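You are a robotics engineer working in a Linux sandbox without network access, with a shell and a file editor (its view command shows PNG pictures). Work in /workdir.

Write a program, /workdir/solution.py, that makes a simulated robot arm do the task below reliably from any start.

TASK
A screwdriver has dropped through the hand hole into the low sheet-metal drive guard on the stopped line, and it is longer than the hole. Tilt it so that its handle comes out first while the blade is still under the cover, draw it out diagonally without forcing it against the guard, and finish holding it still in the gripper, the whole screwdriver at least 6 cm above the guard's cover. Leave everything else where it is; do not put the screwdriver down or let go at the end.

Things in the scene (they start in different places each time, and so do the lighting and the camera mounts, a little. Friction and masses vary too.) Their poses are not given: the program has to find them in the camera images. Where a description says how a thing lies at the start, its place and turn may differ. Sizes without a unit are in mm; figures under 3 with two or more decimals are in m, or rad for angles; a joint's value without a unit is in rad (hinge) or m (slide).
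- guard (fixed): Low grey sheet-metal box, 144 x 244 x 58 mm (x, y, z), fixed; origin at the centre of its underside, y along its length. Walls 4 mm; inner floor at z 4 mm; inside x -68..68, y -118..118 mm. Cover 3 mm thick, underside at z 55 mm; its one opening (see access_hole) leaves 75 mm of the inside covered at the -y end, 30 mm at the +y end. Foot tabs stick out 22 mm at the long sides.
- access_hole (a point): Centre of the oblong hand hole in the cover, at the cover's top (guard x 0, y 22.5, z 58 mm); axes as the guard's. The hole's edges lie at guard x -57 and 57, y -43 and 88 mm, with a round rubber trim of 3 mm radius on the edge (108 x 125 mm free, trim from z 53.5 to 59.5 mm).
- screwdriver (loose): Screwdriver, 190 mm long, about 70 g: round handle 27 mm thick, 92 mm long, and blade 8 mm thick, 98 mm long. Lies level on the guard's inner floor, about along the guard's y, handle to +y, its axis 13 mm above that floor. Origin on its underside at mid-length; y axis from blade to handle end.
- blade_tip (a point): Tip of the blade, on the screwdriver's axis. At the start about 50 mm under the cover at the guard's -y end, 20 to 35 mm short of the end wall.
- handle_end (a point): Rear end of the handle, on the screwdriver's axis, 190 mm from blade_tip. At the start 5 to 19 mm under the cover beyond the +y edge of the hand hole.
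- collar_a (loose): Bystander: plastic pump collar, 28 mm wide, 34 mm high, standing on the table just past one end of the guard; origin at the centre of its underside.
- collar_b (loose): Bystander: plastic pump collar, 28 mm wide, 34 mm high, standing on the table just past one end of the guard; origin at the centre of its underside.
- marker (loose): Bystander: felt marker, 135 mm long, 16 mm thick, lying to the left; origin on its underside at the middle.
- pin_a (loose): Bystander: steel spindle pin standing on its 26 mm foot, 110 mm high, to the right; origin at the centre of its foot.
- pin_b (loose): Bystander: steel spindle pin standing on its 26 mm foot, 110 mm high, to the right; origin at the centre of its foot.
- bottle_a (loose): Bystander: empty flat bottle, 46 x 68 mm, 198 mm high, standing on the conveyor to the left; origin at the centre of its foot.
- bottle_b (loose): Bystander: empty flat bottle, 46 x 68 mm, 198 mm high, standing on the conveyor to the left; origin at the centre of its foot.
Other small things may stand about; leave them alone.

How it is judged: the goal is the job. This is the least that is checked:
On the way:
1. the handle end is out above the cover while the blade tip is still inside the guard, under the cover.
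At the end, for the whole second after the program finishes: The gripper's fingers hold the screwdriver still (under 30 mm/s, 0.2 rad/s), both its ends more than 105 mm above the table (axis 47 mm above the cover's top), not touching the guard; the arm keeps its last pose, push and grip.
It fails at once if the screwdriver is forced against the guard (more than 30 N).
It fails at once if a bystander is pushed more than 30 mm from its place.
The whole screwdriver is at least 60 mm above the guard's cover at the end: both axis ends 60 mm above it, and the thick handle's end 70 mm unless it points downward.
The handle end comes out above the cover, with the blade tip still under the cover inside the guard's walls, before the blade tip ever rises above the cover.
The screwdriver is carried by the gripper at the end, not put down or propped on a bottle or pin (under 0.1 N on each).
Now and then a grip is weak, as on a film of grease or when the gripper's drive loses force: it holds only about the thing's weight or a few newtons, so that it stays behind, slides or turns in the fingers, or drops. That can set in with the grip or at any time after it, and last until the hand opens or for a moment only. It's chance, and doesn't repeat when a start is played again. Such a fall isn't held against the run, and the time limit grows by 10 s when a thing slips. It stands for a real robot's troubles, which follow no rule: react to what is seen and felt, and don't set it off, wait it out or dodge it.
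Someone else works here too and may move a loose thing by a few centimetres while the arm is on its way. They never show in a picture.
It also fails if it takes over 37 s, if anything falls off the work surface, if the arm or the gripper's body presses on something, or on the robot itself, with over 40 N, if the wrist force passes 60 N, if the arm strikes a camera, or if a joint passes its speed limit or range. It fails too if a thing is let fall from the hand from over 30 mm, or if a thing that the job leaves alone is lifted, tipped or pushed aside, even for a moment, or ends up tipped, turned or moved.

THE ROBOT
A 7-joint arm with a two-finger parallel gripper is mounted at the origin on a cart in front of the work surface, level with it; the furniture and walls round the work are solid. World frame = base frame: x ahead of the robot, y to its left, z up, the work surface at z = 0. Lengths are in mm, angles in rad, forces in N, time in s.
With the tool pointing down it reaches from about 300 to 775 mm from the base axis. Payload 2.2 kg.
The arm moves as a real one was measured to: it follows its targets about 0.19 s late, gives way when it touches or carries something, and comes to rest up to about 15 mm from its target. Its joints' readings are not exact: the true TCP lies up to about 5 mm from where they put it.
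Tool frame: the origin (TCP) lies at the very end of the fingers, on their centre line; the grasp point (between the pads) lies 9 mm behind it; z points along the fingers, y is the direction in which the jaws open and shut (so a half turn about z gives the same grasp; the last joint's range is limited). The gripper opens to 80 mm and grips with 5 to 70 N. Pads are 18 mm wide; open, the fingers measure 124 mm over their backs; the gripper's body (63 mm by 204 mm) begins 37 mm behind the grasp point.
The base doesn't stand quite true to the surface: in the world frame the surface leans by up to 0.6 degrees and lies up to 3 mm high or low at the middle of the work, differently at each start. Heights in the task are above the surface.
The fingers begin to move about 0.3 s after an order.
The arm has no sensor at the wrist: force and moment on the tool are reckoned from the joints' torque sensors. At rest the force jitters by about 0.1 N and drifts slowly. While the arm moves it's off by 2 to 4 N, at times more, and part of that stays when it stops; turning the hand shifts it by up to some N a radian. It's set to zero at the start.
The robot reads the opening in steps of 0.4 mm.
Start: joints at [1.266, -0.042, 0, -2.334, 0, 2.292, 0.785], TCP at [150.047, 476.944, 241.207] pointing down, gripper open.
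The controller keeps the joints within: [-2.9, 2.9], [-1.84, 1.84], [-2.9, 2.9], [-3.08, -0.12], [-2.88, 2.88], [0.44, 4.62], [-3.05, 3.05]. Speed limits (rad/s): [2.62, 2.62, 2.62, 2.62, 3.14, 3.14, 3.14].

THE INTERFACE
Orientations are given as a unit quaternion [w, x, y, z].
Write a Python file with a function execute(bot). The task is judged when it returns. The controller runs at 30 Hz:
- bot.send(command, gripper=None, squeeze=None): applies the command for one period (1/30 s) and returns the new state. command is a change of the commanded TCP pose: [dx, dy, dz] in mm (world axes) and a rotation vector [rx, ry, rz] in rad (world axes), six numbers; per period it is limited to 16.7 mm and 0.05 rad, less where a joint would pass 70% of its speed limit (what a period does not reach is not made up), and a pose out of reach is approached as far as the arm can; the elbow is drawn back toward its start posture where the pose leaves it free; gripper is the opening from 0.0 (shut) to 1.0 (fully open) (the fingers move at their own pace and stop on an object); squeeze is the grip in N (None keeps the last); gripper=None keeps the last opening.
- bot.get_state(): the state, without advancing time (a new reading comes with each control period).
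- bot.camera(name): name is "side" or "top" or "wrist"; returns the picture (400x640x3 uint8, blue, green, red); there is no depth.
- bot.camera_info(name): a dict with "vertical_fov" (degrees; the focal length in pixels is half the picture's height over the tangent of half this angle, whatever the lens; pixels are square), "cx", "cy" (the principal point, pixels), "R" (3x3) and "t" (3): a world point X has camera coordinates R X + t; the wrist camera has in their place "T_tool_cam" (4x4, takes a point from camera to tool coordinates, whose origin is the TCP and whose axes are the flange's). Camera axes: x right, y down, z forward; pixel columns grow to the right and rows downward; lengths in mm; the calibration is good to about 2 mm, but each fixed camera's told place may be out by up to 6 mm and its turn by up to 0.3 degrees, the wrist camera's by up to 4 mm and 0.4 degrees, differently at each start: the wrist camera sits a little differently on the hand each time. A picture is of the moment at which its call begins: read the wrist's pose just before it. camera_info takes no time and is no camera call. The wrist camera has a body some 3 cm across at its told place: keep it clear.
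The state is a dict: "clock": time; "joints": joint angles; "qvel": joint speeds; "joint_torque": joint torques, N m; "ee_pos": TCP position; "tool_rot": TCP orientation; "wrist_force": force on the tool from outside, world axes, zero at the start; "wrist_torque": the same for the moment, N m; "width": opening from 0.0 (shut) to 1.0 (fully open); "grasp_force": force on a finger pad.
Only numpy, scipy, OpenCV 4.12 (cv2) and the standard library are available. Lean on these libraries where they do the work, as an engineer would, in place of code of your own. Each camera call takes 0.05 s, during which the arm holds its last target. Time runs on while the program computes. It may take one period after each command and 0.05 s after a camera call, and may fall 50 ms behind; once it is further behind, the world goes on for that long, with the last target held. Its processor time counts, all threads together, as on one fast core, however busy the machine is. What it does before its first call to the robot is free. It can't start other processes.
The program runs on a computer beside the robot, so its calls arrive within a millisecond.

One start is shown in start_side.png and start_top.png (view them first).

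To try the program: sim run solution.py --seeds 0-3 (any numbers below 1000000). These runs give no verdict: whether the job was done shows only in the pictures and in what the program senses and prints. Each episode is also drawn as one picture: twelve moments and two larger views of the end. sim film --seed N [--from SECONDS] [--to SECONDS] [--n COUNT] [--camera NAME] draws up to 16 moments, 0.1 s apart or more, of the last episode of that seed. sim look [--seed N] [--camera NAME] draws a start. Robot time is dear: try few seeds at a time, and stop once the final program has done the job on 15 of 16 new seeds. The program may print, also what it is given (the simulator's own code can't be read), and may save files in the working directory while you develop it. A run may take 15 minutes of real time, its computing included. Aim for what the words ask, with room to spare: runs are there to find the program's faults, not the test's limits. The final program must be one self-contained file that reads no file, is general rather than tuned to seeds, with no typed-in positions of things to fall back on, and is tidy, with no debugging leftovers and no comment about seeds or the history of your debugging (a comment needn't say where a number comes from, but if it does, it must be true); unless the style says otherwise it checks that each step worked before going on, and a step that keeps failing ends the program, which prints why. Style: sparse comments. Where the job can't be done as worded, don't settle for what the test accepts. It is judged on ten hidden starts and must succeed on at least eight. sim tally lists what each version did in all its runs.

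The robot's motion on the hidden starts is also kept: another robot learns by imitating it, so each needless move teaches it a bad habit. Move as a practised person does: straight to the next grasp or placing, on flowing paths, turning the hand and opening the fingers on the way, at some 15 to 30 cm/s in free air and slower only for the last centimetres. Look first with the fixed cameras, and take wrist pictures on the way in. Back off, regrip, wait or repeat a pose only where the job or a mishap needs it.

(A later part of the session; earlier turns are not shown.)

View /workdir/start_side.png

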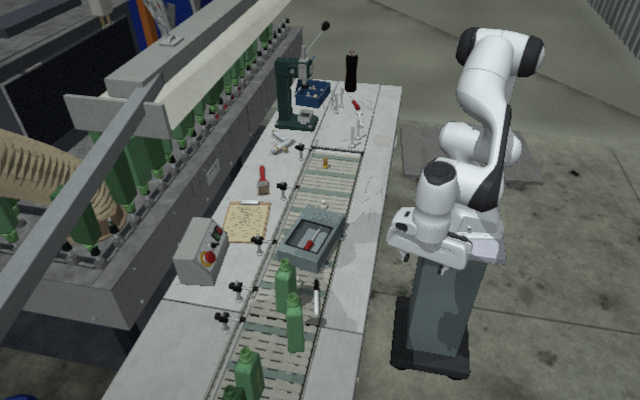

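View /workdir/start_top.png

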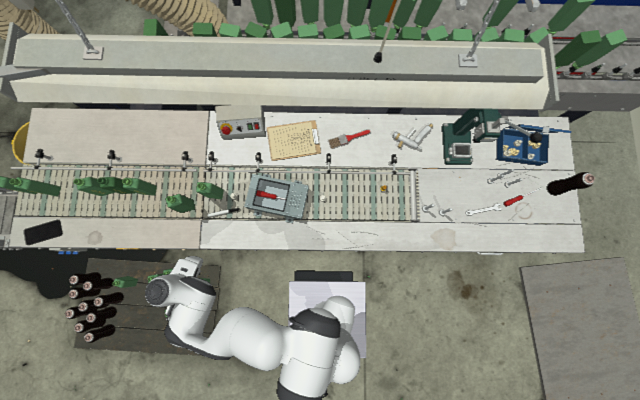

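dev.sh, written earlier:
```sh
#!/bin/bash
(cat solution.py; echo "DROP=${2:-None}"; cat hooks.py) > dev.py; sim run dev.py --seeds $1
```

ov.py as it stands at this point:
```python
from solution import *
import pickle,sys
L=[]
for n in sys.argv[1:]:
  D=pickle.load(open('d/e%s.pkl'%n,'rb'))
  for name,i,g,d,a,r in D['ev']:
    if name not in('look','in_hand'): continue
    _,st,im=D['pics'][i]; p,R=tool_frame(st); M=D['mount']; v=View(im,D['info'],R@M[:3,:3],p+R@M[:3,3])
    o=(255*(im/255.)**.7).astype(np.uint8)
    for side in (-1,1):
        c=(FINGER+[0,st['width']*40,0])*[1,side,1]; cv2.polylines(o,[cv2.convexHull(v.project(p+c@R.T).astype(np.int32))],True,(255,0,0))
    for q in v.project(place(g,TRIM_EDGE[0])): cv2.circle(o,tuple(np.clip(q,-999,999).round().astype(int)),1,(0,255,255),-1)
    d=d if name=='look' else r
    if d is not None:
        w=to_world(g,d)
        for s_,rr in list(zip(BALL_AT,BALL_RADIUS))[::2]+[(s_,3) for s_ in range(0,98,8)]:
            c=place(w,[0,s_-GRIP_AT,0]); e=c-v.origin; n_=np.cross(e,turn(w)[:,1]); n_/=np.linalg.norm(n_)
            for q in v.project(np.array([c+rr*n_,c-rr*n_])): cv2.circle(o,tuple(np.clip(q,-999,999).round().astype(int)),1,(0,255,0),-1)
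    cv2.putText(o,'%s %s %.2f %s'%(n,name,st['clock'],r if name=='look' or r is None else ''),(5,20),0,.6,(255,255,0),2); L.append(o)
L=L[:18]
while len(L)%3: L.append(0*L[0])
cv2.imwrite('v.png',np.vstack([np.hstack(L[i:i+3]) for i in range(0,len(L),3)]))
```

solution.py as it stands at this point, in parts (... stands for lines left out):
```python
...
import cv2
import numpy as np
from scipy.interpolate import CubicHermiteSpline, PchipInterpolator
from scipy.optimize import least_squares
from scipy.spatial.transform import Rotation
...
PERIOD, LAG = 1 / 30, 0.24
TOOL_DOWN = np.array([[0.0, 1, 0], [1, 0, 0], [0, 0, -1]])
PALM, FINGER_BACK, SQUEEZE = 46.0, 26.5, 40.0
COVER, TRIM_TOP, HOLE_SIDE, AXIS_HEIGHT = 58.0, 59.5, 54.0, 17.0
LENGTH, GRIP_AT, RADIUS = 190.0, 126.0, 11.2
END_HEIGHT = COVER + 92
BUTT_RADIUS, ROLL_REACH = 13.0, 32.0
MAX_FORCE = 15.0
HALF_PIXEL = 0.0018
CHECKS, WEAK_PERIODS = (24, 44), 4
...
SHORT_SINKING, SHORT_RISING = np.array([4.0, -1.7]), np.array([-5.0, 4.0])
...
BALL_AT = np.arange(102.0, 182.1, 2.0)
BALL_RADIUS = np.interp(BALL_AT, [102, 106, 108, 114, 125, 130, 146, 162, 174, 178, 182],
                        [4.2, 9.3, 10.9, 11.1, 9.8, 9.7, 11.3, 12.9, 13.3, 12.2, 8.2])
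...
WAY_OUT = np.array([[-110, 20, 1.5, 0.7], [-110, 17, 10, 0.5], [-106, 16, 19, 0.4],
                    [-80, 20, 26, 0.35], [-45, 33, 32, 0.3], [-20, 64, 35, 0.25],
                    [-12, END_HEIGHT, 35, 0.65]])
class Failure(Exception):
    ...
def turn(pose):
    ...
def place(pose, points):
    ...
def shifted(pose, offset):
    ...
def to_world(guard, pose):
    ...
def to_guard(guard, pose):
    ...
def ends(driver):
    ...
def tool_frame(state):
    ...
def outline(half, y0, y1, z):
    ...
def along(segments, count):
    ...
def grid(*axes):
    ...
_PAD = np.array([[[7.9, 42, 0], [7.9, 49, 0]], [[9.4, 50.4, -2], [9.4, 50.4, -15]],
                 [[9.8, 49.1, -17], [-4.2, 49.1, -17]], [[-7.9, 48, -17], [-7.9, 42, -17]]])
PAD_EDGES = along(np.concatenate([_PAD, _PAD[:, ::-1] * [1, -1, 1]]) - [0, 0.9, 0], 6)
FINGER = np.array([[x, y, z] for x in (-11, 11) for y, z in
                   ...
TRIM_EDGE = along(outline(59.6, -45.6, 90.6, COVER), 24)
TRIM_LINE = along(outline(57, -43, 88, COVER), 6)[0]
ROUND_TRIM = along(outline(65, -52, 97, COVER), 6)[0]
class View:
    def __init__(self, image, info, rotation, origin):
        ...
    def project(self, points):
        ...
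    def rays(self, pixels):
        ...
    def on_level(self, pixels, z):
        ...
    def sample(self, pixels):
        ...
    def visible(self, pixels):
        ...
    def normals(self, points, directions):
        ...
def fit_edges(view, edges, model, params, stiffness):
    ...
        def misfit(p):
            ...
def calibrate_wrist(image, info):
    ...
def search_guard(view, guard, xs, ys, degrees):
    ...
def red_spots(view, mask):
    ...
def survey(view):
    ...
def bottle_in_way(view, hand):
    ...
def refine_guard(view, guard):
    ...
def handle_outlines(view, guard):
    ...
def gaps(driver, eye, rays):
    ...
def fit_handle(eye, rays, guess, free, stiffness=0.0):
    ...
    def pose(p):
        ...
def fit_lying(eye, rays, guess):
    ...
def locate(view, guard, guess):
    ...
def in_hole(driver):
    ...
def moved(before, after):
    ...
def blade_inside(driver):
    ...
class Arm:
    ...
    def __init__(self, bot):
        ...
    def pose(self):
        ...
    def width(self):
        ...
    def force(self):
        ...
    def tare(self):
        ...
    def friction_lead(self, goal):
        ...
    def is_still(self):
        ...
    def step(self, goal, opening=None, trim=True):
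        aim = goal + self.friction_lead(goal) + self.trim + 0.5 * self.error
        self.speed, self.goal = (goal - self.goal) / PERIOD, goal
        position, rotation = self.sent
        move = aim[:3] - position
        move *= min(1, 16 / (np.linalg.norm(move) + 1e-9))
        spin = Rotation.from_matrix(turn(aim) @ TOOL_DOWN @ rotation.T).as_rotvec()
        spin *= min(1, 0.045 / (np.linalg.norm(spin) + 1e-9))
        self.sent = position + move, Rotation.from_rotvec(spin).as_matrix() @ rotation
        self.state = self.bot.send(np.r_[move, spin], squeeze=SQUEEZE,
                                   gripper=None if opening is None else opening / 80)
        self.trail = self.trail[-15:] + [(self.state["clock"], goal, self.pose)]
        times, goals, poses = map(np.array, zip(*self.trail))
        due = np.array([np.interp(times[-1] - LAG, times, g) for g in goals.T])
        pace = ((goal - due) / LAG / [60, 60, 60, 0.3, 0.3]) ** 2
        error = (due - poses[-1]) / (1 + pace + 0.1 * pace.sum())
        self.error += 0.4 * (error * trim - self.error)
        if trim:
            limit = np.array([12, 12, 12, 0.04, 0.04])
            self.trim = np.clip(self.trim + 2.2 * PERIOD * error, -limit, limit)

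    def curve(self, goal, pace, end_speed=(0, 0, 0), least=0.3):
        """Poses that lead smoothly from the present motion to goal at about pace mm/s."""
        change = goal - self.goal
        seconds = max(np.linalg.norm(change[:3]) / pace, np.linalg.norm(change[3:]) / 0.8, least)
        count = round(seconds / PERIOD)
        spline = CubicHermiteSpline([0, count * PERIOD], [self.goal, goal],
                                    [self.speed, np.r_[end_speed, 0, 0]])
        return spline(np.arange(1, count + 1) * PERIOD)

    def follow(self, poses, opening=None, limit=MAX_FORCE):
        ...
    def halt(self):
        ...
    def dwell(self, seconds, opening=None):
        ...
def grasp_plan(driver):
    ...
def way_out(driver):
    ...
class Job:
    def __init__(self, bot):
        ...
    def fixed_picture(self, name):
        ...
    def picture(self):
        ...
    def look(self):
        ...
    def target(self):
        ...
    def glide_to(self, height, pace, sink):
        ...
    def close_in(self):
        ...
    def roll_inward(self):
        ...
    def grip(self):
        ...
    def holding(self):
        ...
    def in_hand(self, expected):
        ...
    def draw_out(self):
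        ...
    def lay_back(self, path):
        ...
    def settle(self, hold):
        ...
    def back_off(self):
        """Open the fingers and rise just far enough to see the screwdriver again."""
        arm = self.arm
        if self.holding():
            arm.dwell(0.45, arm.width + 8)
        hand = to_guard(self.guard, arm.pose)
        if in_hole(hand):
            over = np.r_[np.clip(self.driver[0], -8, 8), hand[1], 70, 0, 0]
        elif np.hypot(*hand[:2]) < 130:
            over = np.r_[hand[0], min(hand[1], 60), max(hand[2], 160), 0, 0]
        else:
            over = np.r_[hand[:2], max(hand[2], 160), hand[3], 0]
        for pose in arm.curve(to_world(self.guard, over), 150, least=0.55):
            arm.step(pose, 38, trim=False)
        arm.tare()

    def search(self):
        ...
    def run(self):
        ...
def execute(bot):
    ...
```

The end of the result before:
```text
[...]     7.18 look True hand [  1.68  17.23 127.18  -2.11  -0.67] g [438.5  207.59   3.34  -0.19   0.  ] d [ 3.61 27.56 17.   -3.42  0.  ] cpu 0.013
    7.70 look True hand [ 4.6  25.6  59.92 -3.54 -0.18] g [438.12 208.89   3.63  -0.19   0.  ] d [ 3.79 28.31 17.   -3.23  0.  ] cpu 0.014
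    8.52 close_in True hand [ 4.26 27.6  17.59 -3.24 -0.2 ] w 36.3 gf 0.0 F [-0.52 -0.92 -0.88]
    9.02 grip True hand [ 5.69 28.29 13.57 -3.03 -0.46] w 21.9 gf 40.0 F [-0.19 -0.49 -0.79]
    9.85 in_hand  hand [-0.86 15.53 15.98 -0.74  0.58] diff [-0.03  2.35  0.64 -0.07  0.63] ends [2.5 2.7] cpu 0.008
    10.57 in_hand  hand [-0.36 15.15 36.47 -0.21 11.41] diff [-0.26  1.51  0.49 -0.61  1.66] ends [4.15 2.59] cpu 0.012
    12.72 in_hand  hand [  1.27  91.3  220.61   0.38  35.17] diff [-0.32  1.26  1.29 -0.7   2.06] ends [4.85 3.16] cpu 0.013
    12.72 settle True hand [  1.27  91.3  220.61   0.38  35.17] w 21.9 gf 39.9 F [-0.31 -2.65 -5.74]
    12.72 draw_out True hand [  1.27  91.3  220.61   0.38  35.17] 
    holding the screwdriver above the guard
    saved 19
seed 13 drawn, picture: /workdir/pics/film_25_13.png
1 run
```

```bash
cd /workdir; sed -i 's|np.linalg.norm(change\[3:\]) / 0.8|np.linalg.norm(change[3:]) / 0.62|; s/np.array(\[12, 12, 12, 0.04, 0.04\])/np.array([20, 20, 20, 0.1, 0.1])/; s/hand\[1\], 70, 0, 0\]/hand[1], 60, 0, 0]/' solution.py; ./dev.sh 11-11 3.0 | cut -c1-175;  ./dev.sh 14-14 2.85 | cut -c1-175; ./dev.sh 16-16 3.4 | cut -c1-175
```

```text
seed 11: ran (35.88 s)
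  peaks (forces smoothed over 0.04 s; joint_speed as a share of its limit): {'wrist_N': 9.38, 'joint_speed': 0.53}
  printed:
    2.38 look True hand [-28.08  40.19 199.13   0.02   0.08] g [453.78  35.54  -3.27  -0.38   0.  ] d [ 1.28 35.88 17.    4.97  0.  ] cpu 0.030
    2.97 look True hand [ -4.2   33.38 118.66   3.16  -0.19] g [452.98  39.29  -3.37  -0.37   0.  ] d [ 1.1  35.88 17.    5.2   0.  ] cpu 0.013
    3.48 look True hand [ 2.74 33.71 62.    5.34 -0.3 ] g [452.47  41.21  -2.51  -0.37   0.  ] d [ 1.23 36.45 17.    5.09  0.  ] cpu 0.014
    4.27 close_in True hand [ 1.53 35.87 18.36  5.3  -0.07] w 36.3 gf 0.0 F [ 0.66  0.7  -1.07]
    4.77 grip True hand [ 1.94 36.84 14.84  5.09  0.34] w 22.2 gf 40.0 F [-1.76 -0.    3.76]
    5.60 in_hand  hand [-0.3  15.09 16.63  1.01  0.79] diff [ 0.17  3.6   2.32  0.79 -1.92] ends [7.72 3.64] cpu 0.008
    6.32 in_hand  hand [ 0.07 14.03 37.57 -0.39 11.39] diff [-0.03  2.07  1.95  0.26 -0.28] ends [3.25 2.71] cpu 0.007
    the screwdriver slipped out of the fingers
    7.93 draw_out False hand [  4.49  91.04 185.54   0.49  35.77] 
    8.93 back_off None hand [  3.47  63.62 192.     0.55   3.91] 
    8.93 look False hand [  1.73  68.81 191.56   0.59   3.91] g [452.15  35.76  -2.07  -0.37   0.  ] d [ 1.23 36.45 17.    5.09  0.  ] cpu 0.060
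    9.98 look True hand [-16.16 215.24 224.97   0.85   0.38] g [453.61  33.9   -1.89  -0.38   0.  ] d [  8.05 269.6   20.92 180.54   9.35] cpu 0.033
    9.98 search None hand [-16.16 215.24 224.97   0.85   0.38] 
    15.10 look True hand [  7.32 298.96 201.83 178.36   9.35] g [453.61  33.9   -1.89  -0.38   0.  ] d [  7.13 262.04  23.24 179.85   9.92] cpu 0.031
    15.92 look False hand [  9.24 281.02 121.81 180.61  10.41] g [453.61  33.9   -1.89  -0.38   0.  ] d [  7.13 262.04  23.24 179.85   9.92] cpu 0.031
    15.92 close_in False hand [  9.24 281.02 121.81 180.61  10.41] w 44.8 gf 0.0 F [ 1.3   0.93 -1.58]
    16.50 back_off None hand [ 12.91 281.54 130.85 180.36   4.55] 
    16.50 look False hand [ 12.91 281.54 130.85 180.36   4.55] g [453.61  33.9   -1.89  -0.38   0.  ] d [  7.13 262.04  23.24 179.85   9.92] cpu 0.030
    21.75 look True hand [ -6.76 222.77 219.25   2.42  -0.1 ] g [452.25  33.67  -0.97  -0.39   0.  ] d [  6.76 268.46  13.45 181.    16.93] cpu 0.044
    21.75 search None hand [ -6.76 222.77 219.25   2.42  -0.1 ] 
    26.90 look True hand [  5.71 320.9  188.67 178.82  16.73] g [452.25  33.67  -0.97  -0.39   0.  ] d [  8.05 263.74  21.37 179.78  11.64] cpu 0.032
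    27.68 look False hand [ 13.03 291.84 115.92 179.88  13.9 ] g [452.25  33.67  -0.97  -0.39   0.  ] d [  8.05 263.74  21.37 179.78  11.64] cpu 0.027
    27.68 close_in False hand [ 13.03 291.84 115.92 179.88  13.9 ] w 45.5 gf 0.0 F [1.77 1.91 1.31]
    28.27 back_off None hand [ 15.68 287.97 130.87 179.77   5.45] 
    28.27 look False hand [ 15.68 287.97 130.87 179.77   5.45] g [452.25  33.67  -0.97  -0.39   0.  ] d [  8.05 263.74  21.37 179.78  11.64] cpu 0.026
    33.48 look False hand [ -6.   228.53 220.21   2.03  -0.21] g [452.34  33.49  -0.9   -0.38   0.  ] d [ -5.37 227.71  17.     0.     0.  ] cpu 0.038
    34.53 look False hand [  3.39  50.45 222.97  -1.43   0.18] g [451.26  33.22  -2.89  -0.38   0.  ] d [ 0. 30. 17.  0.  0.] cpu 0.010
    gave up: the screwdriver is not to be found
    saved 20
seed 11 drawn, picture: /workdir/pics/film_26_11.png
1 run
seed 14: stopped at 37.00 s: out of time (37.0 s)
  peaks (forces smoothed over 0.04 s; joint_speed as a share of its limit): {'wrist_N': 2.68, 'joint_speed': 0.34}
  printed:
    2.55 look True hand [ -6.35  57.09 194.11  -0.61   0.13] g [455.97 -22.85   2.03   0.29   0.  ] d [ 2.08 35.77 17.    2.46  0.  ] cpu 0.035
    3.10 look True hand [  0.11  38.28 117.98   1.4   -0.09] g [456.41 -19.78   2.17   0.29   0.  ] d [ 2.02 36.13 17.    2.46  0.  ] cpu 0.017
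    3.62 look True hand [ 0.59 34.47 63.48  2.42 -0.19] g [456.97 -18.47   1.81   0.29   0.  ] d [ 2.22 36.73 17.    2.72  0.  ] cpu 0.014
    4.43 close_in True hand [ 2.02 36.22 17.98  2.59 -0.01] w 36.3 gf 0.0 F [-0.2  -0.22  0.6 ]
    4.93 grip True hand [ 3.64 36.5  13.3   2.51  0.38] w 22.6 gf 40.0 F [-0.36 -0.6   0.62]
    5.77 in_hand  hand [-0.73 16.47 16.31  0.43  0.74] diff [ 0.26  2.3   0.83  0.81 -1.58] ends [5.3  2.55] cpu 0.012
    6.48 in_hand  hand [-3.74 12.18 37.42 -0.24 10.49] diff [0.06 1.4  0.46 0.27 0.04] ends [1.6 1.5] cpu 0.010
    the screwdriver slipped out of the fingers
    7.93 draw_out False hand [  6.92  84.6  157.55   1.36  34.92] 
    8.93 back_off None hand [ 12.72  61.22 170.06   0.21   4.37] 
    8.93 look False hand [ 14.56  64.36 169.13   0.35   4.37] g [455.96 -22.02   2.75   0.29   0.  ] d [ 2.22 36.73 17.    2.72  0.  ] cpu 0.013
    10.08 look True hand [ 55.45 227.63 219.44   0.41  -0.18] g [455.96 -22.02   2.75   0.29   0.  ] d [  83.74  265.89   30.14 -157.23   -5.34] cpu 0.043
    10.08 search None hand [ 55.45 227.63 219.44   0.41  -0.18] 
    14.57 look True hand [  90.61  250.64  212.29 -154.87   -5.42] g [455.96 -22.02   2.75   0.29   0.  ] d [  90.85  254.99   26.67 -156.79    8.67] cpu 0.032
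    15.42 look False hand [  83.93  266.06  125.97 -156.92    5.33] g [455.96 -22.02   2.75   0.29   0.  ] d [  90.85  254.99   26.67 -156.79    8.67] cpu 0.033
    15.42 close_in False hand [  83.93  266.06  125.97 -156.92    5.33] w 44.8 gf 0.0 F [-0.28  0.36  3.05]
    16.00 back_off None hand [  84.05  265.4   126.36 -157.77    2.94] 
    16.00 look True hand [  84.05  265.4   126.36 -157.77    2.94] g [455.96 -22.02   2.75   0.29   0.  ] d [  90.52  262.18   13.   -155.64    0.  ] cpu 0.030
    16.58 look False hand [  82.63  264.31  120.87 -156.21   -0.14] g [455.96 -22.02   2.75   0.29   0.  ] d [  90.52  262.18   13.   -155.64    0.  ] cpu 0.029
    16.58 close_in False hand [  82.63  264.31  120.87 -156.21   -0.14] w 44.8 gf 0.0 F [ 0.72 -0.4   4.67]
    17.17 back_off None hand [  87.51  263.46  120.51 -156.01   -0.14] 
    17.17 look False hand [  87.51  263.46  120.51 -156.01   -0.14] g [455.96 -22.02   2.75   0.29   0.  ] d [  90.52  262.18   13.   -155.64    0.  ] cpu 0.029
    21.72 look True hand [100.36 255.96 220.09  -2.37  -0.17] g [455.96 -22.02   2.75   0.29   0.  ] d [  90.93  269.32   32.43 -158.44   -6.71] cpu 0.039
    21.72 search None hand [100.36 255.96 220.09  -2.37  -0.17] 
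    26.23 look True hand [  99.51  250.86  213.96 -155.91   -6.7 ] g [455.96 -22.02   2.75   0.29   0.  ] d [  91.04  254.71   26.55 -156.5     8.35] cpu 0.031
    27.08 look False hand [  83.46  265.43  129.84 -156.89    4.8 ] g [455.96 -22.02   2.75   0.29   0.  ] d [  91.04  254.71   26.55 -156.5     8.35] cpu 0.028
    27.08 close_in False hand [  83.46  265.43  129.84 -156.89    4.8 ] w 44.8 gf 0.0 F [-1.73 -2.47  2.44]
    27.67 back_off None hand [  81.89  263.81  129.99 -157.65    2.91] 
    27.67 look False hand [  81.89  263.81  129.99 -157.65    2.91] g [455.96 -22.02   2.75   0.29   0.  ] d [  91.04  254.71   26.55 -156.5     8.35] cpu 0.027
    32.22 look True hand [ 99.72 255.13 220.1   -2.14  -0.69] g [455.96 -22.02   2.75   0.29   0.  ] d [  90.72  268.88   30.62 -157.99   -5.93] cpu 0.038
    32.22 search None hand [ 99.72 255.13 220.1   -2.14  -0.69] 
    36.73 look True hand [  98.88  252.82  211.78 -155.56   -5.92] g [455.96 -22.02   2.75   0.29   0.  ] d [  91.05  255.23   26.02 -156.39    8.64] cpu 0.036
    saved 21
seed 14 drawn, picture: /workdir/pics/film_27_14.png
1 run
seed 16: ran (28.9 s)
  peaks (forces smoothed over 0.04 s; joint_speed as a share of its limit): {'wrist_N': 10.83, 'joint_speed': 0.42}
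  printed:
    2.42 look True hand [-17.73  37.74 190.4   -0.43   0.02] g [464.2   43.05   5.46  -0.12   0.  ] d [ 1.19 30.38 17.    4.11  0.  ] cpu 0.029
    2.93 look True hand [ -2.89  29.79 118.8    2.63  -0.2 ] g [463.99  45.71   5.22  -0.12   0.  ] d [ 1.04 30.53 17.    4.21  0.  ] cpu 0.017
    3.45 look True hand [ 0.84 28.43 63.43  4.16 -0.27] g [464.36  47.2    4.75  -0.12   0.  ] d [ 0.86 31.02 17.    4.04  0.  ] cpu 0.014
    4.27 close_in True hand [ 0.97 30.58 18.07  4.03 -0.04] w 36.3 gf 0.0 F [-0.24 -0.97 -2.01]
    4.77 grip True hand [ 2.2  31.9  13.61  3.83  0.43] w 22.6 gf 40.0 F [-1.96 -2.62 -2.13]
    5.60 in_hand  hand [-1.9  16.66 16.25  0.92  0.94] diff [ 0.06  2.32  0.15  0.59 -1.03] ends [3.62 2.59] cpu 0.010
    6.32 in_hand  hand [ 2.25 12.9  36.06 -0.33 10.91] diff [ 0.16  1.92  0.77  0.59 -0.63] ends [3.07 2.11] cpu 0.008
    the screwdriver slipped out of the fingers
    8.47 settle False hand [  2.45  93.49 223.07   0.48  35.35] w 33.5 gf 0.0 F [-1.51  2.52 -6.53]
    8.47 draw_out False hand [  2.45  93.49 223.07   0.48  35.35] 
    9.47 back_off None hand [ -2.14  62.92 224.2    0.33   4.49] 
    9.47 look False hand [ -2.53  68.19 223.66   0.72   4.49] g [463.68  41.96   5.3   -0.12   0.  ] d [ 0.86 31.02 17.    4.04  0.  ] cpu 0.043
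    10.45 look True hand [  0.1  209.98 223.     0.78   0.36] g [464.92  40.04   6.07  -0.13   0.  ] d [  13.47  257.73   13.2  -174.     19.03] cpu 0.051
    10.45 search None hand [  0.1  209.98 223.     0.78   0.36] 
    15.43 look True hand [   7.5   317.06  186.   -171.79   18.86] g [464.92  40.04   6.07  -0.13   0.  ] d [  14.39  254.11   17.61 -175.54   14.12] cpu 0.041
    16.25 look False hand [  13.99  283.46  114.35 -176.01   16.38] g [464.92  40.04   6.07  -0.13   0.  ] d [  14.39  254.11   17.61 -175.54   14.12] cpu 0.036
    16.25 close_in False hand [  13.99  283.46  114.35 -176.01   16.38] w 45.9 gf 0.0 F [2.41 2.21 0.55]
    16.83 back_off None hand [  16.73  280.9   127.75 -176.63    6.83] 
    16.83 look True hand [  16.73  280.9   127.75 -176.63    6.83] g [464.92  40.04   6.07  -0.13   0.  ] d [  12.06  254.48   13.   -174.26    0.  ] cpu 0.037
    17.45 look True hand [  10.09  264.19  114.36 -174.99    0.19] g [464.92  40.04   6.07  -0.13   0.  ] d [  11.4   255.04   13.   -174.18    0.  ] cpu 0.036
    17.97 look True hand [   8.62  254.74   53.93 -174.26    0.15] g [464.92  40.04   6.07  -0.13   0.  ] d [  11.1   255.23   13.   -174.02    0.  ] cpu 0.034
    18.58 close_in False hand [   9.54  256.17   20.01 -174.51   -0.45] w 45.9 gf 0.0 F [-15.38  -5.08  21.9 ]
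    19.52 back_off None hand [  14.74  263.76  147.27 -173.53   -1.69] 
    19.52 look True hand [  14.74  263.76  147.27 -173.53   -1.69] g [464.92  40.04   6.07  -0.13   0.  ] d [  11.94  254.24   13.   -174.29    0.  ] cpu 0.035
    20.10 look True hand [   9.49  253.49  117.01 -174.2     0.47] g [464.92  40.04   6.07  -0.13   0.  ] d [  11.88  254.42   13.   -174.07    0.  ] cpu 0.037
    20.62 look True hand [   8.48  252.09   52.79 -174.35    0.67] g [464.92  40.04   6.07  -0.13   0.  ] d [  11.43  255.02   13.   -173.99    0.  ] cpu 0.033
    21.23 close_in False hand [   9.67  254.12   19.2  -174.14    0.2 ] w 45.9 gf 0.0 F [-18.69  -5.84  24.64]
    22.17 back_off None hand [  15.34  262.16  146.91 -173.65   -1.96] 
    22.17 look True hand [  15.34  262.16  146.91 -173.65   -1.96] g [464.92  40.04   6.07  -0.13   0.  ] d [  12.15  254.03   13.   -174.23    0.  ] cpu 0.036
    22.75 look True hand [   9.06  252.45  116.66 -174.08    0.15] g [464.92  40.04   6.07  -0.13   0.  ] d [  12.05  254.33   13.   -174.11    0.  ] cpu 0.038
    23.27 look True hand [   7.13  252.13   52.68 -173.75    0.69] g [464.92  40.04   6.07  -0.13   0.  ] d [  11.54  254.99   13.   -174.03    0.  ] cpu 0.038
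    23.92 close_in False hand [   8.29  254.3    17.69 -174.09    0.23] w 45.9 gf 0.0 F [-14.26  -5.57  14.99]
    24.85 back_off None hand [  13.76  262.73  146.76 -174.27   -1.86] 
    24.85 look True hand [  13.76  262.73  146.76 -174.27   -1.86] g [464.92  40.04   6.07  -0.13   0.  ] d [  12.09  253.99   13.   -174.15    0.  ] cpu 0.041
    25.43 look True hand [   7.35  252.85  116.54 -174.24    0.08] g [464.92  40.04   6.07  -0.13   0.  ] d [  12.    254.33   13.   -174.09    0.  ] cpu 0.037
    25.95 look True hand [   5.59  252.11   52.66 -173.95    0.62] g [464.92  40.04   6.07  -0.13   0.  ] d [  11.54  254.9    13.   -173.96    0.  ] cpu 0.037
    26.63 close_in False hand [   7.02  254.     16.23 -174.1     0.27] w 45.9 gf 0.0 F [-10.24  -5.67  10.67]
    27.60 back_off None hand [  12.43  261.97  147.66 -174.21   -1.51] 
    gave up: the screwdriver could not be gripped and drawn out in six tries
    saved 22
seed 16 drawn, picture: /workdir/pics/film_28_16.png
1 run
```

```bash
cd /workdir; sed -i "s/if name not in('look','in_hand'): continue/if name not in('look',) or not 9.5<D['pics'][i][1]['clock']<18.2: continue/" ov.py; python3 ov.py 20 21 22
```

View /workdir/v.png

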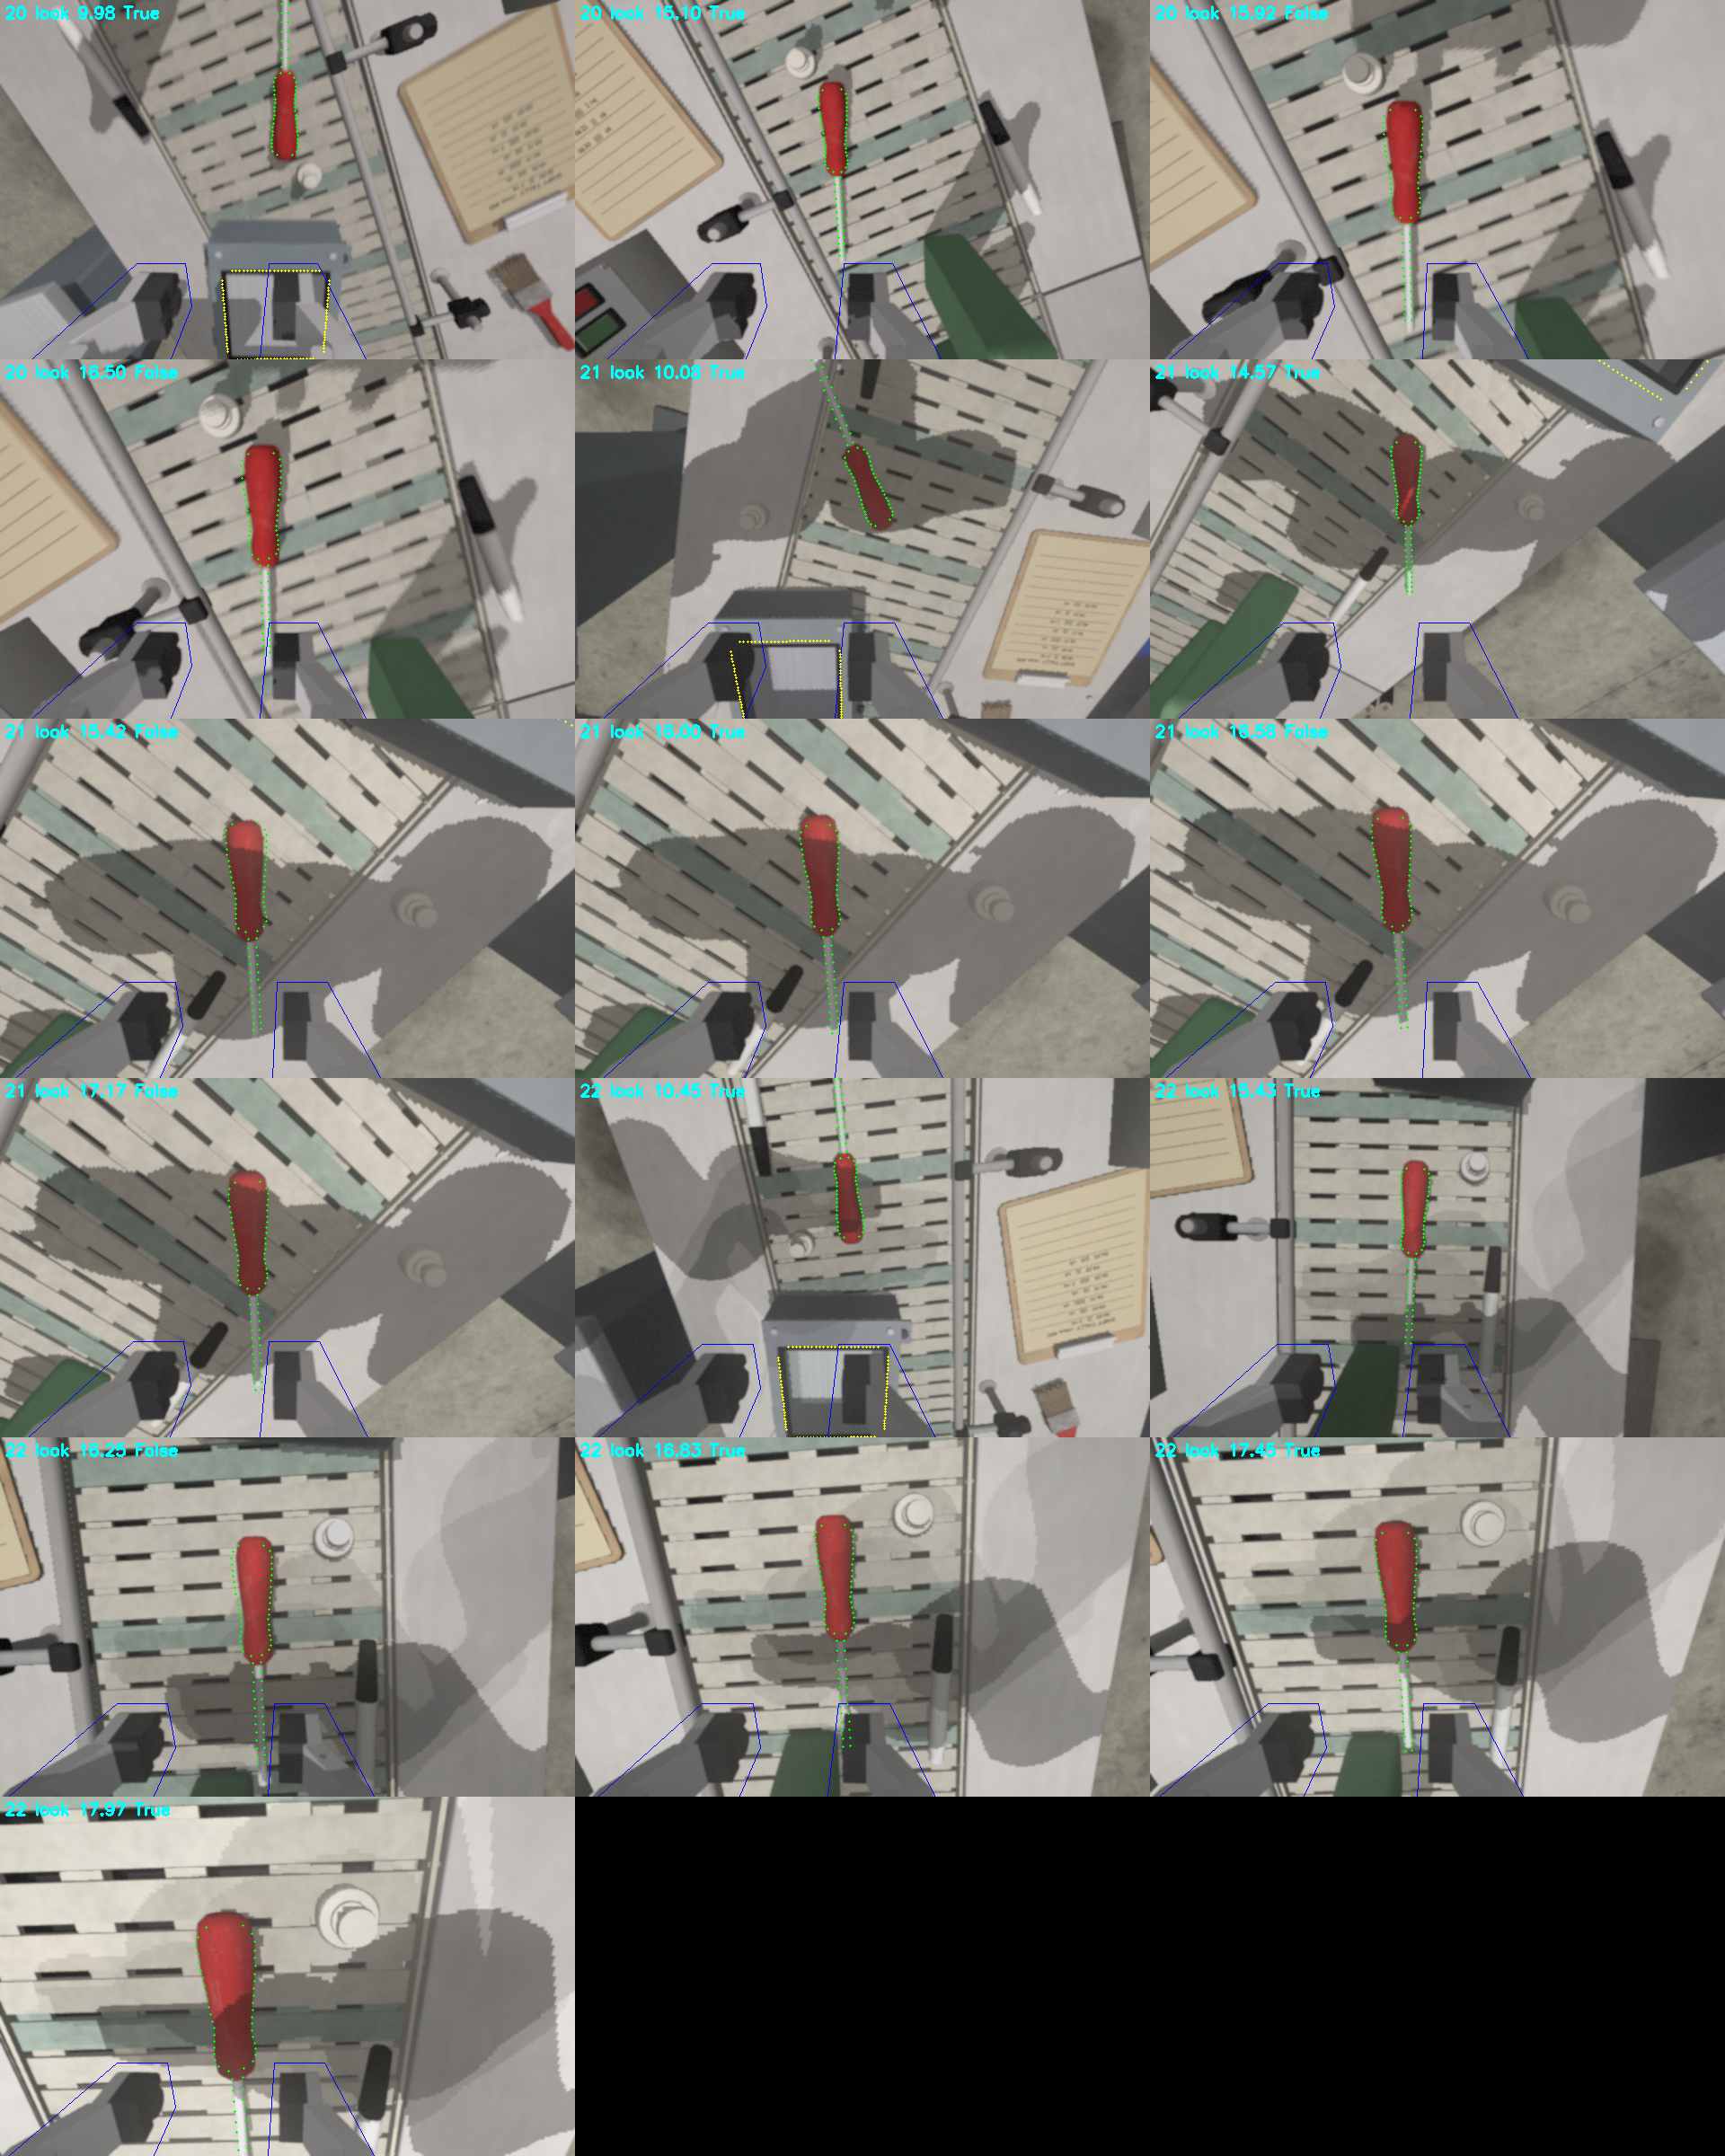

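```bash
cd /workdir; cat > t3.py <<'E'
import solution as S
from solution import *
import pickle
np.set_printoptions(suppress=True,precision=2,linewidth=170)
obs=[]
for n in (20,21,22,11,12,13,17,18,19):
  D=pickle.load(open('d/e%d.pkl'%n,'rb'))
  for name,i,g,d,a,r in D['ev']:
    if name not in('look','in_hand'): continue
    _,st,im=D['pics'][i]; p,R=tool_frame(st); M=D['mount']; v=View(im,D['info'],R@M[:3,:3],p+R@M[:3,3])
    for side in (-1,1):
        c=(FINGER+[0,st['width']*40,0])*[1,side,1]; cv2.fillConvexPoly(v.hidden,cv2.convexHull(v.project(p+c@R.T).astype(np.int32)),1)
    if name=='in_hand':
        if r is None or n<17 or n>19: continue
        d=r; kind=2
    elif in_hole(d) and r and d[2]==17: kind=0
    elif d[1]>240 and p[2]<190: kind=1; d=np.r_[d[:2],13,d[3],0]
    else: continue
    eye,P=handle_outlines(v,g)
    if not P: continue
    rays=min(P,key=lambda r:np.median(gaps(d,eye,r)))[::2]
    if kind<2: d=fit_handle(eye,rays,d,[0,1,3])[1]
    if kind==0 and len(obs)%3: 
        if np.random.rand()<.6: continue
    obs.append((eye,rays,d,kind))
print([o[3] for o in obs])
S.BALL_AT=np.arange(101.,187.1,1)
K=np.array([101,104,107,110,114,120,125,130,146,162,172,176,179,182,185,187])
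y0=np.interp(K,BALL_AT,BALL_RADIUS); y0[0]=3; y0[-2:]=[5.5,3.5]
def res(y):
    S.BALL_RADIUS=np.interp(S.BALL_AT,K,y[:len(K)]); P=y[len(K):].reshape(-1,5); out=[(y[:len(K)]-y0)*.3]
    for (e,r,d,k),q in zip(obs,P):
        w=[[0,0,3,0,3],[0,0,.5,0,1],[0,.1,.3,0,.3]][k]
        out+=[gaps(d+q*[1,1,1,.017,.017],e,r),q*w]
    out.append([10*np.mean([q[1] for o,q in zip(obs,P) if o[3]==0])])
    return np.concatenate(out)
r=least_squares(res,np.r_[y0,np.zeros(5*len(obs))],loss='soft_l1',f_scale=.3,max_nfev=25); print(K,r.x[:len(K)],np.median(abs(r.fun))); res(r.x)
for o,q in zip(obs,r.x[len(K):].reshape(-1,5)):
    m,f=fit_handle(o[0],o[1],o[2],[0,1,2,3,4],.01); print(o[3],q,'free',round(m,2),((f-o[2])*[1,1,1,57,57])[[2,4]])
E
python3 t3.py
```

```text
[0, 1, 1, 1, 1, 1, 0, 0, 1, 1, 1, 1, 1, 1, 0, 1, 1, 1, 1, 1, 1, 1, 1, 1, 1, 1, 1, 1, 0, 0, 0, 0, 0, 0, 0, 0, 0, 0, 2, 2, 2, 0, 0, 0, 2, 2, 2, 2, 0, 2, 2, 0, 2, 2, 2]
[101 104 107 110 114 120 125 130 146 162 172 176 179 182 185 187] [ 3.    6.75 10.83 11.06 11.14 10.42  9.65  9.76 11.53 13.16 13.64 13.58 10.39  7.59  4.1   1.97] 0.17939276033875373
0 [-0.06  0.78 -0.01 -0.08 -0.  ] free 0.4 [ 1.31 -2.38]
1 [-0.25 -0.63  3.12 -0.11  0.02] free 0.48 [3.88 0.71]
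1 [-0.55 -1.02  7.39 -0.01 -0.  ] free 0.47 [8.17 0.05]
1 [-0.66  0.45  7.19 -0.07  0.18] free 0.52 [6.81 7.2 ]
1 [-0.38 -0.78  4.23  0.05  0.03] free 0.51 [ 5.05 -0.45]
1 [-0.53 -1.07  7.37  0.14  0.1 ] free 0.66 [8.24 2.33]
0 [-0.03  0.65 -0.01 -0.03  0.  ] free 0.51 [-0.47  0.7 ]
0 [-0.04  0.82 -0.03 -0.03  0.  ] free 0.19 [-0.84 -0.03]
1 [ 0.24 -1.36  2.57  0.01  0.19] free 0.52 [3.71 4.27]
1 [ 0.25 -1.13  1.74 -0.04  0.19] free 0.54 [3.06 3.83]
1 [ 0.22 -1.12  1.69 -0.04  0.29] free 0.43 [2.91 3.58]
1 [ 0.28 -1.    1.3  -0.05  0.35] free 0.58 [3.06 4.15]
1 [ 0.19 -1.    1.75 -0.05  0.16] free 0.61 [3.45 3.97]
1 [ 0.23 -0.89  1.1  -0.05  0.24] free 0.56 [3.   4.56]
0 [-0.06  0.89 -0.03 -0.01 -0.01] free 0.31 [-0.61 -0.88]
1 [-0.27 -0.41  2.78  0.05  0.08] free 0.41 [3.05 1.9 ]
1 [-0.03 -0.74  1.1  -0.01  0.15] free 0.43 [1.56 3.86]
1 [ 0.01 -0.82  0.57  0.    0.07] free 0.44 [1.   1.09]
1 [ 0.18 -0.11 -0.82 -0.01  0.1 ] free 0.4 [-0.87  0.54]
1 [-0.02 -0.98  1.27  0.06  0.17] free 0.43 [2.98 3.71]
1 [ 0.02 -0.83  0.56 -0.03  0.08] free 0.43 [1.27 1.53]
1 [ 0.15 -0.28 -0.51 -0.03  0.15] free 0.37 [-0.49  0.71]
1 [ 0.04 -0.84  0.27  0.    0.01] free 0.47 [0.71 0.63]
1 [ 0.03 -0.63  0.21 -0.04  0.05] free 0.47 [0.54 0.65]
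1 [ 0.15 -0.25 -0.63 -0.02  0.22] free 0.4 [-0.59  1.03]
1 [-0.01 -0.89  1.01 -0.06  0.12] free 0.44 [2.31 2.84]
1 [-0.01 -0.91  0.77 -0.02  0.09] free 0.46 [1.48 1.57]
1 [ 0.19 -0.17 -0.75 -0.01  0.1 ] free 0.34 [-0.76  0.47]
0 [ 0.03  0.88 -0.03 -0.01 -0.01] free 0.29 [-4.03 -2.36]
0 [ 0.02  0.84 -0.02  0.03 -0.01] free 0.4 [-0.77 -9.99]
0 [ 0.01  0.81 -0.03  0.01 -0.01] free 0.26 [-3.41 -1.63]
0 [ 0.02  0.87 -0.02 -0.   -0.02] free 0.21 [-0.34 -1.9 ]
0 [ 0.02  0.74 -0.01 -0.01 -0.  ] free 0.4 [ 0.73 -2.58]
0 [ 0.03  0.77 -0.    0.01  0.02] free 0.34 [0.57 2.45]
0 [ 0.07  0.84 -0.04 -0.   -0.01] free 0.19 [-1.04 -0.47]
0 [-0.06  0.78 -0.01 -0.08 -0.  ] free 0.4 [ 1.31 -2.38]
0 [-0.08  0.87 -0.02 -0.08 -0.  ] free 0.24 [-2.13 -0.51]
0 [-0.07  0.77 -0.05 -0.06 -0.  ] free 0.24 [-2.17 -0.9 ]
2 [-0.35 -0.75 -1.28  0.17 -0.95] free 0.17 [-1.84 -0.77]
2 [-0.27 -0.06 -1.1   0.56 -1.77] free 0.43 [-0.67 -2.78]
2 [-0.21  0.43 -0.99  0.62 -1.87] free 0.36 [-0.45 -3.42]
0 [ 0.09  0.82 -0.04  0.07 -0.01] free 0.4 [-11.07  -3.23]
0 [ 0.06  0.87 -0.03  0.02 -0.01] free 0.28 [-4.32 -0.2 ]
0 [ 0.06  0.82 -0.07 -0.02 -0.03] free 0.24 [-3.05 -2.34]
2 [-0.39 -1.   -1.32  0.37 -1.12] free 0.17 [-1.38 -1.46]
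2 [-0.3   0.02 -0.95  0.54 -1.98] free 0.5 [-0.58 -2.81]
2 [-0.28  0.32 -0.98  0.63 -1.87] free 0.4 [-0.65 -2.9 ]
2 [-0.33  0.46 -1.04  0.52 -1.62] free 0.54 [-0.25 -3.48]
0 [ 0.08  0.8   0.    0.   -0.  ] free 0.32 [ 4.75 -4.12]
2 [-0.41 -1.27 -1.32  0.21 -1.01] free 0.19 [-1.67 -1.02]
2 [-0.2  -0.06 -0.86  0.62 -2.16] free 0.47 [-0.54 -3.  ]
0 [ 0.05  0.79 -0.01  0.08 -0.02] free 0.28 [ 0.33 -6.05]
2 [-0.51 -1.72 -1.76  0.14 -0.56] free 0.17 [-1.91 -0.53]
2 [-0.31  0.02 -1.11  0.38 -1.43] free 0.5 [-1.1  -1.75]
2 [-0.16  0.43 -0.87  0.51 -1.53] free 0.47 [-0.7  -2.34]
```

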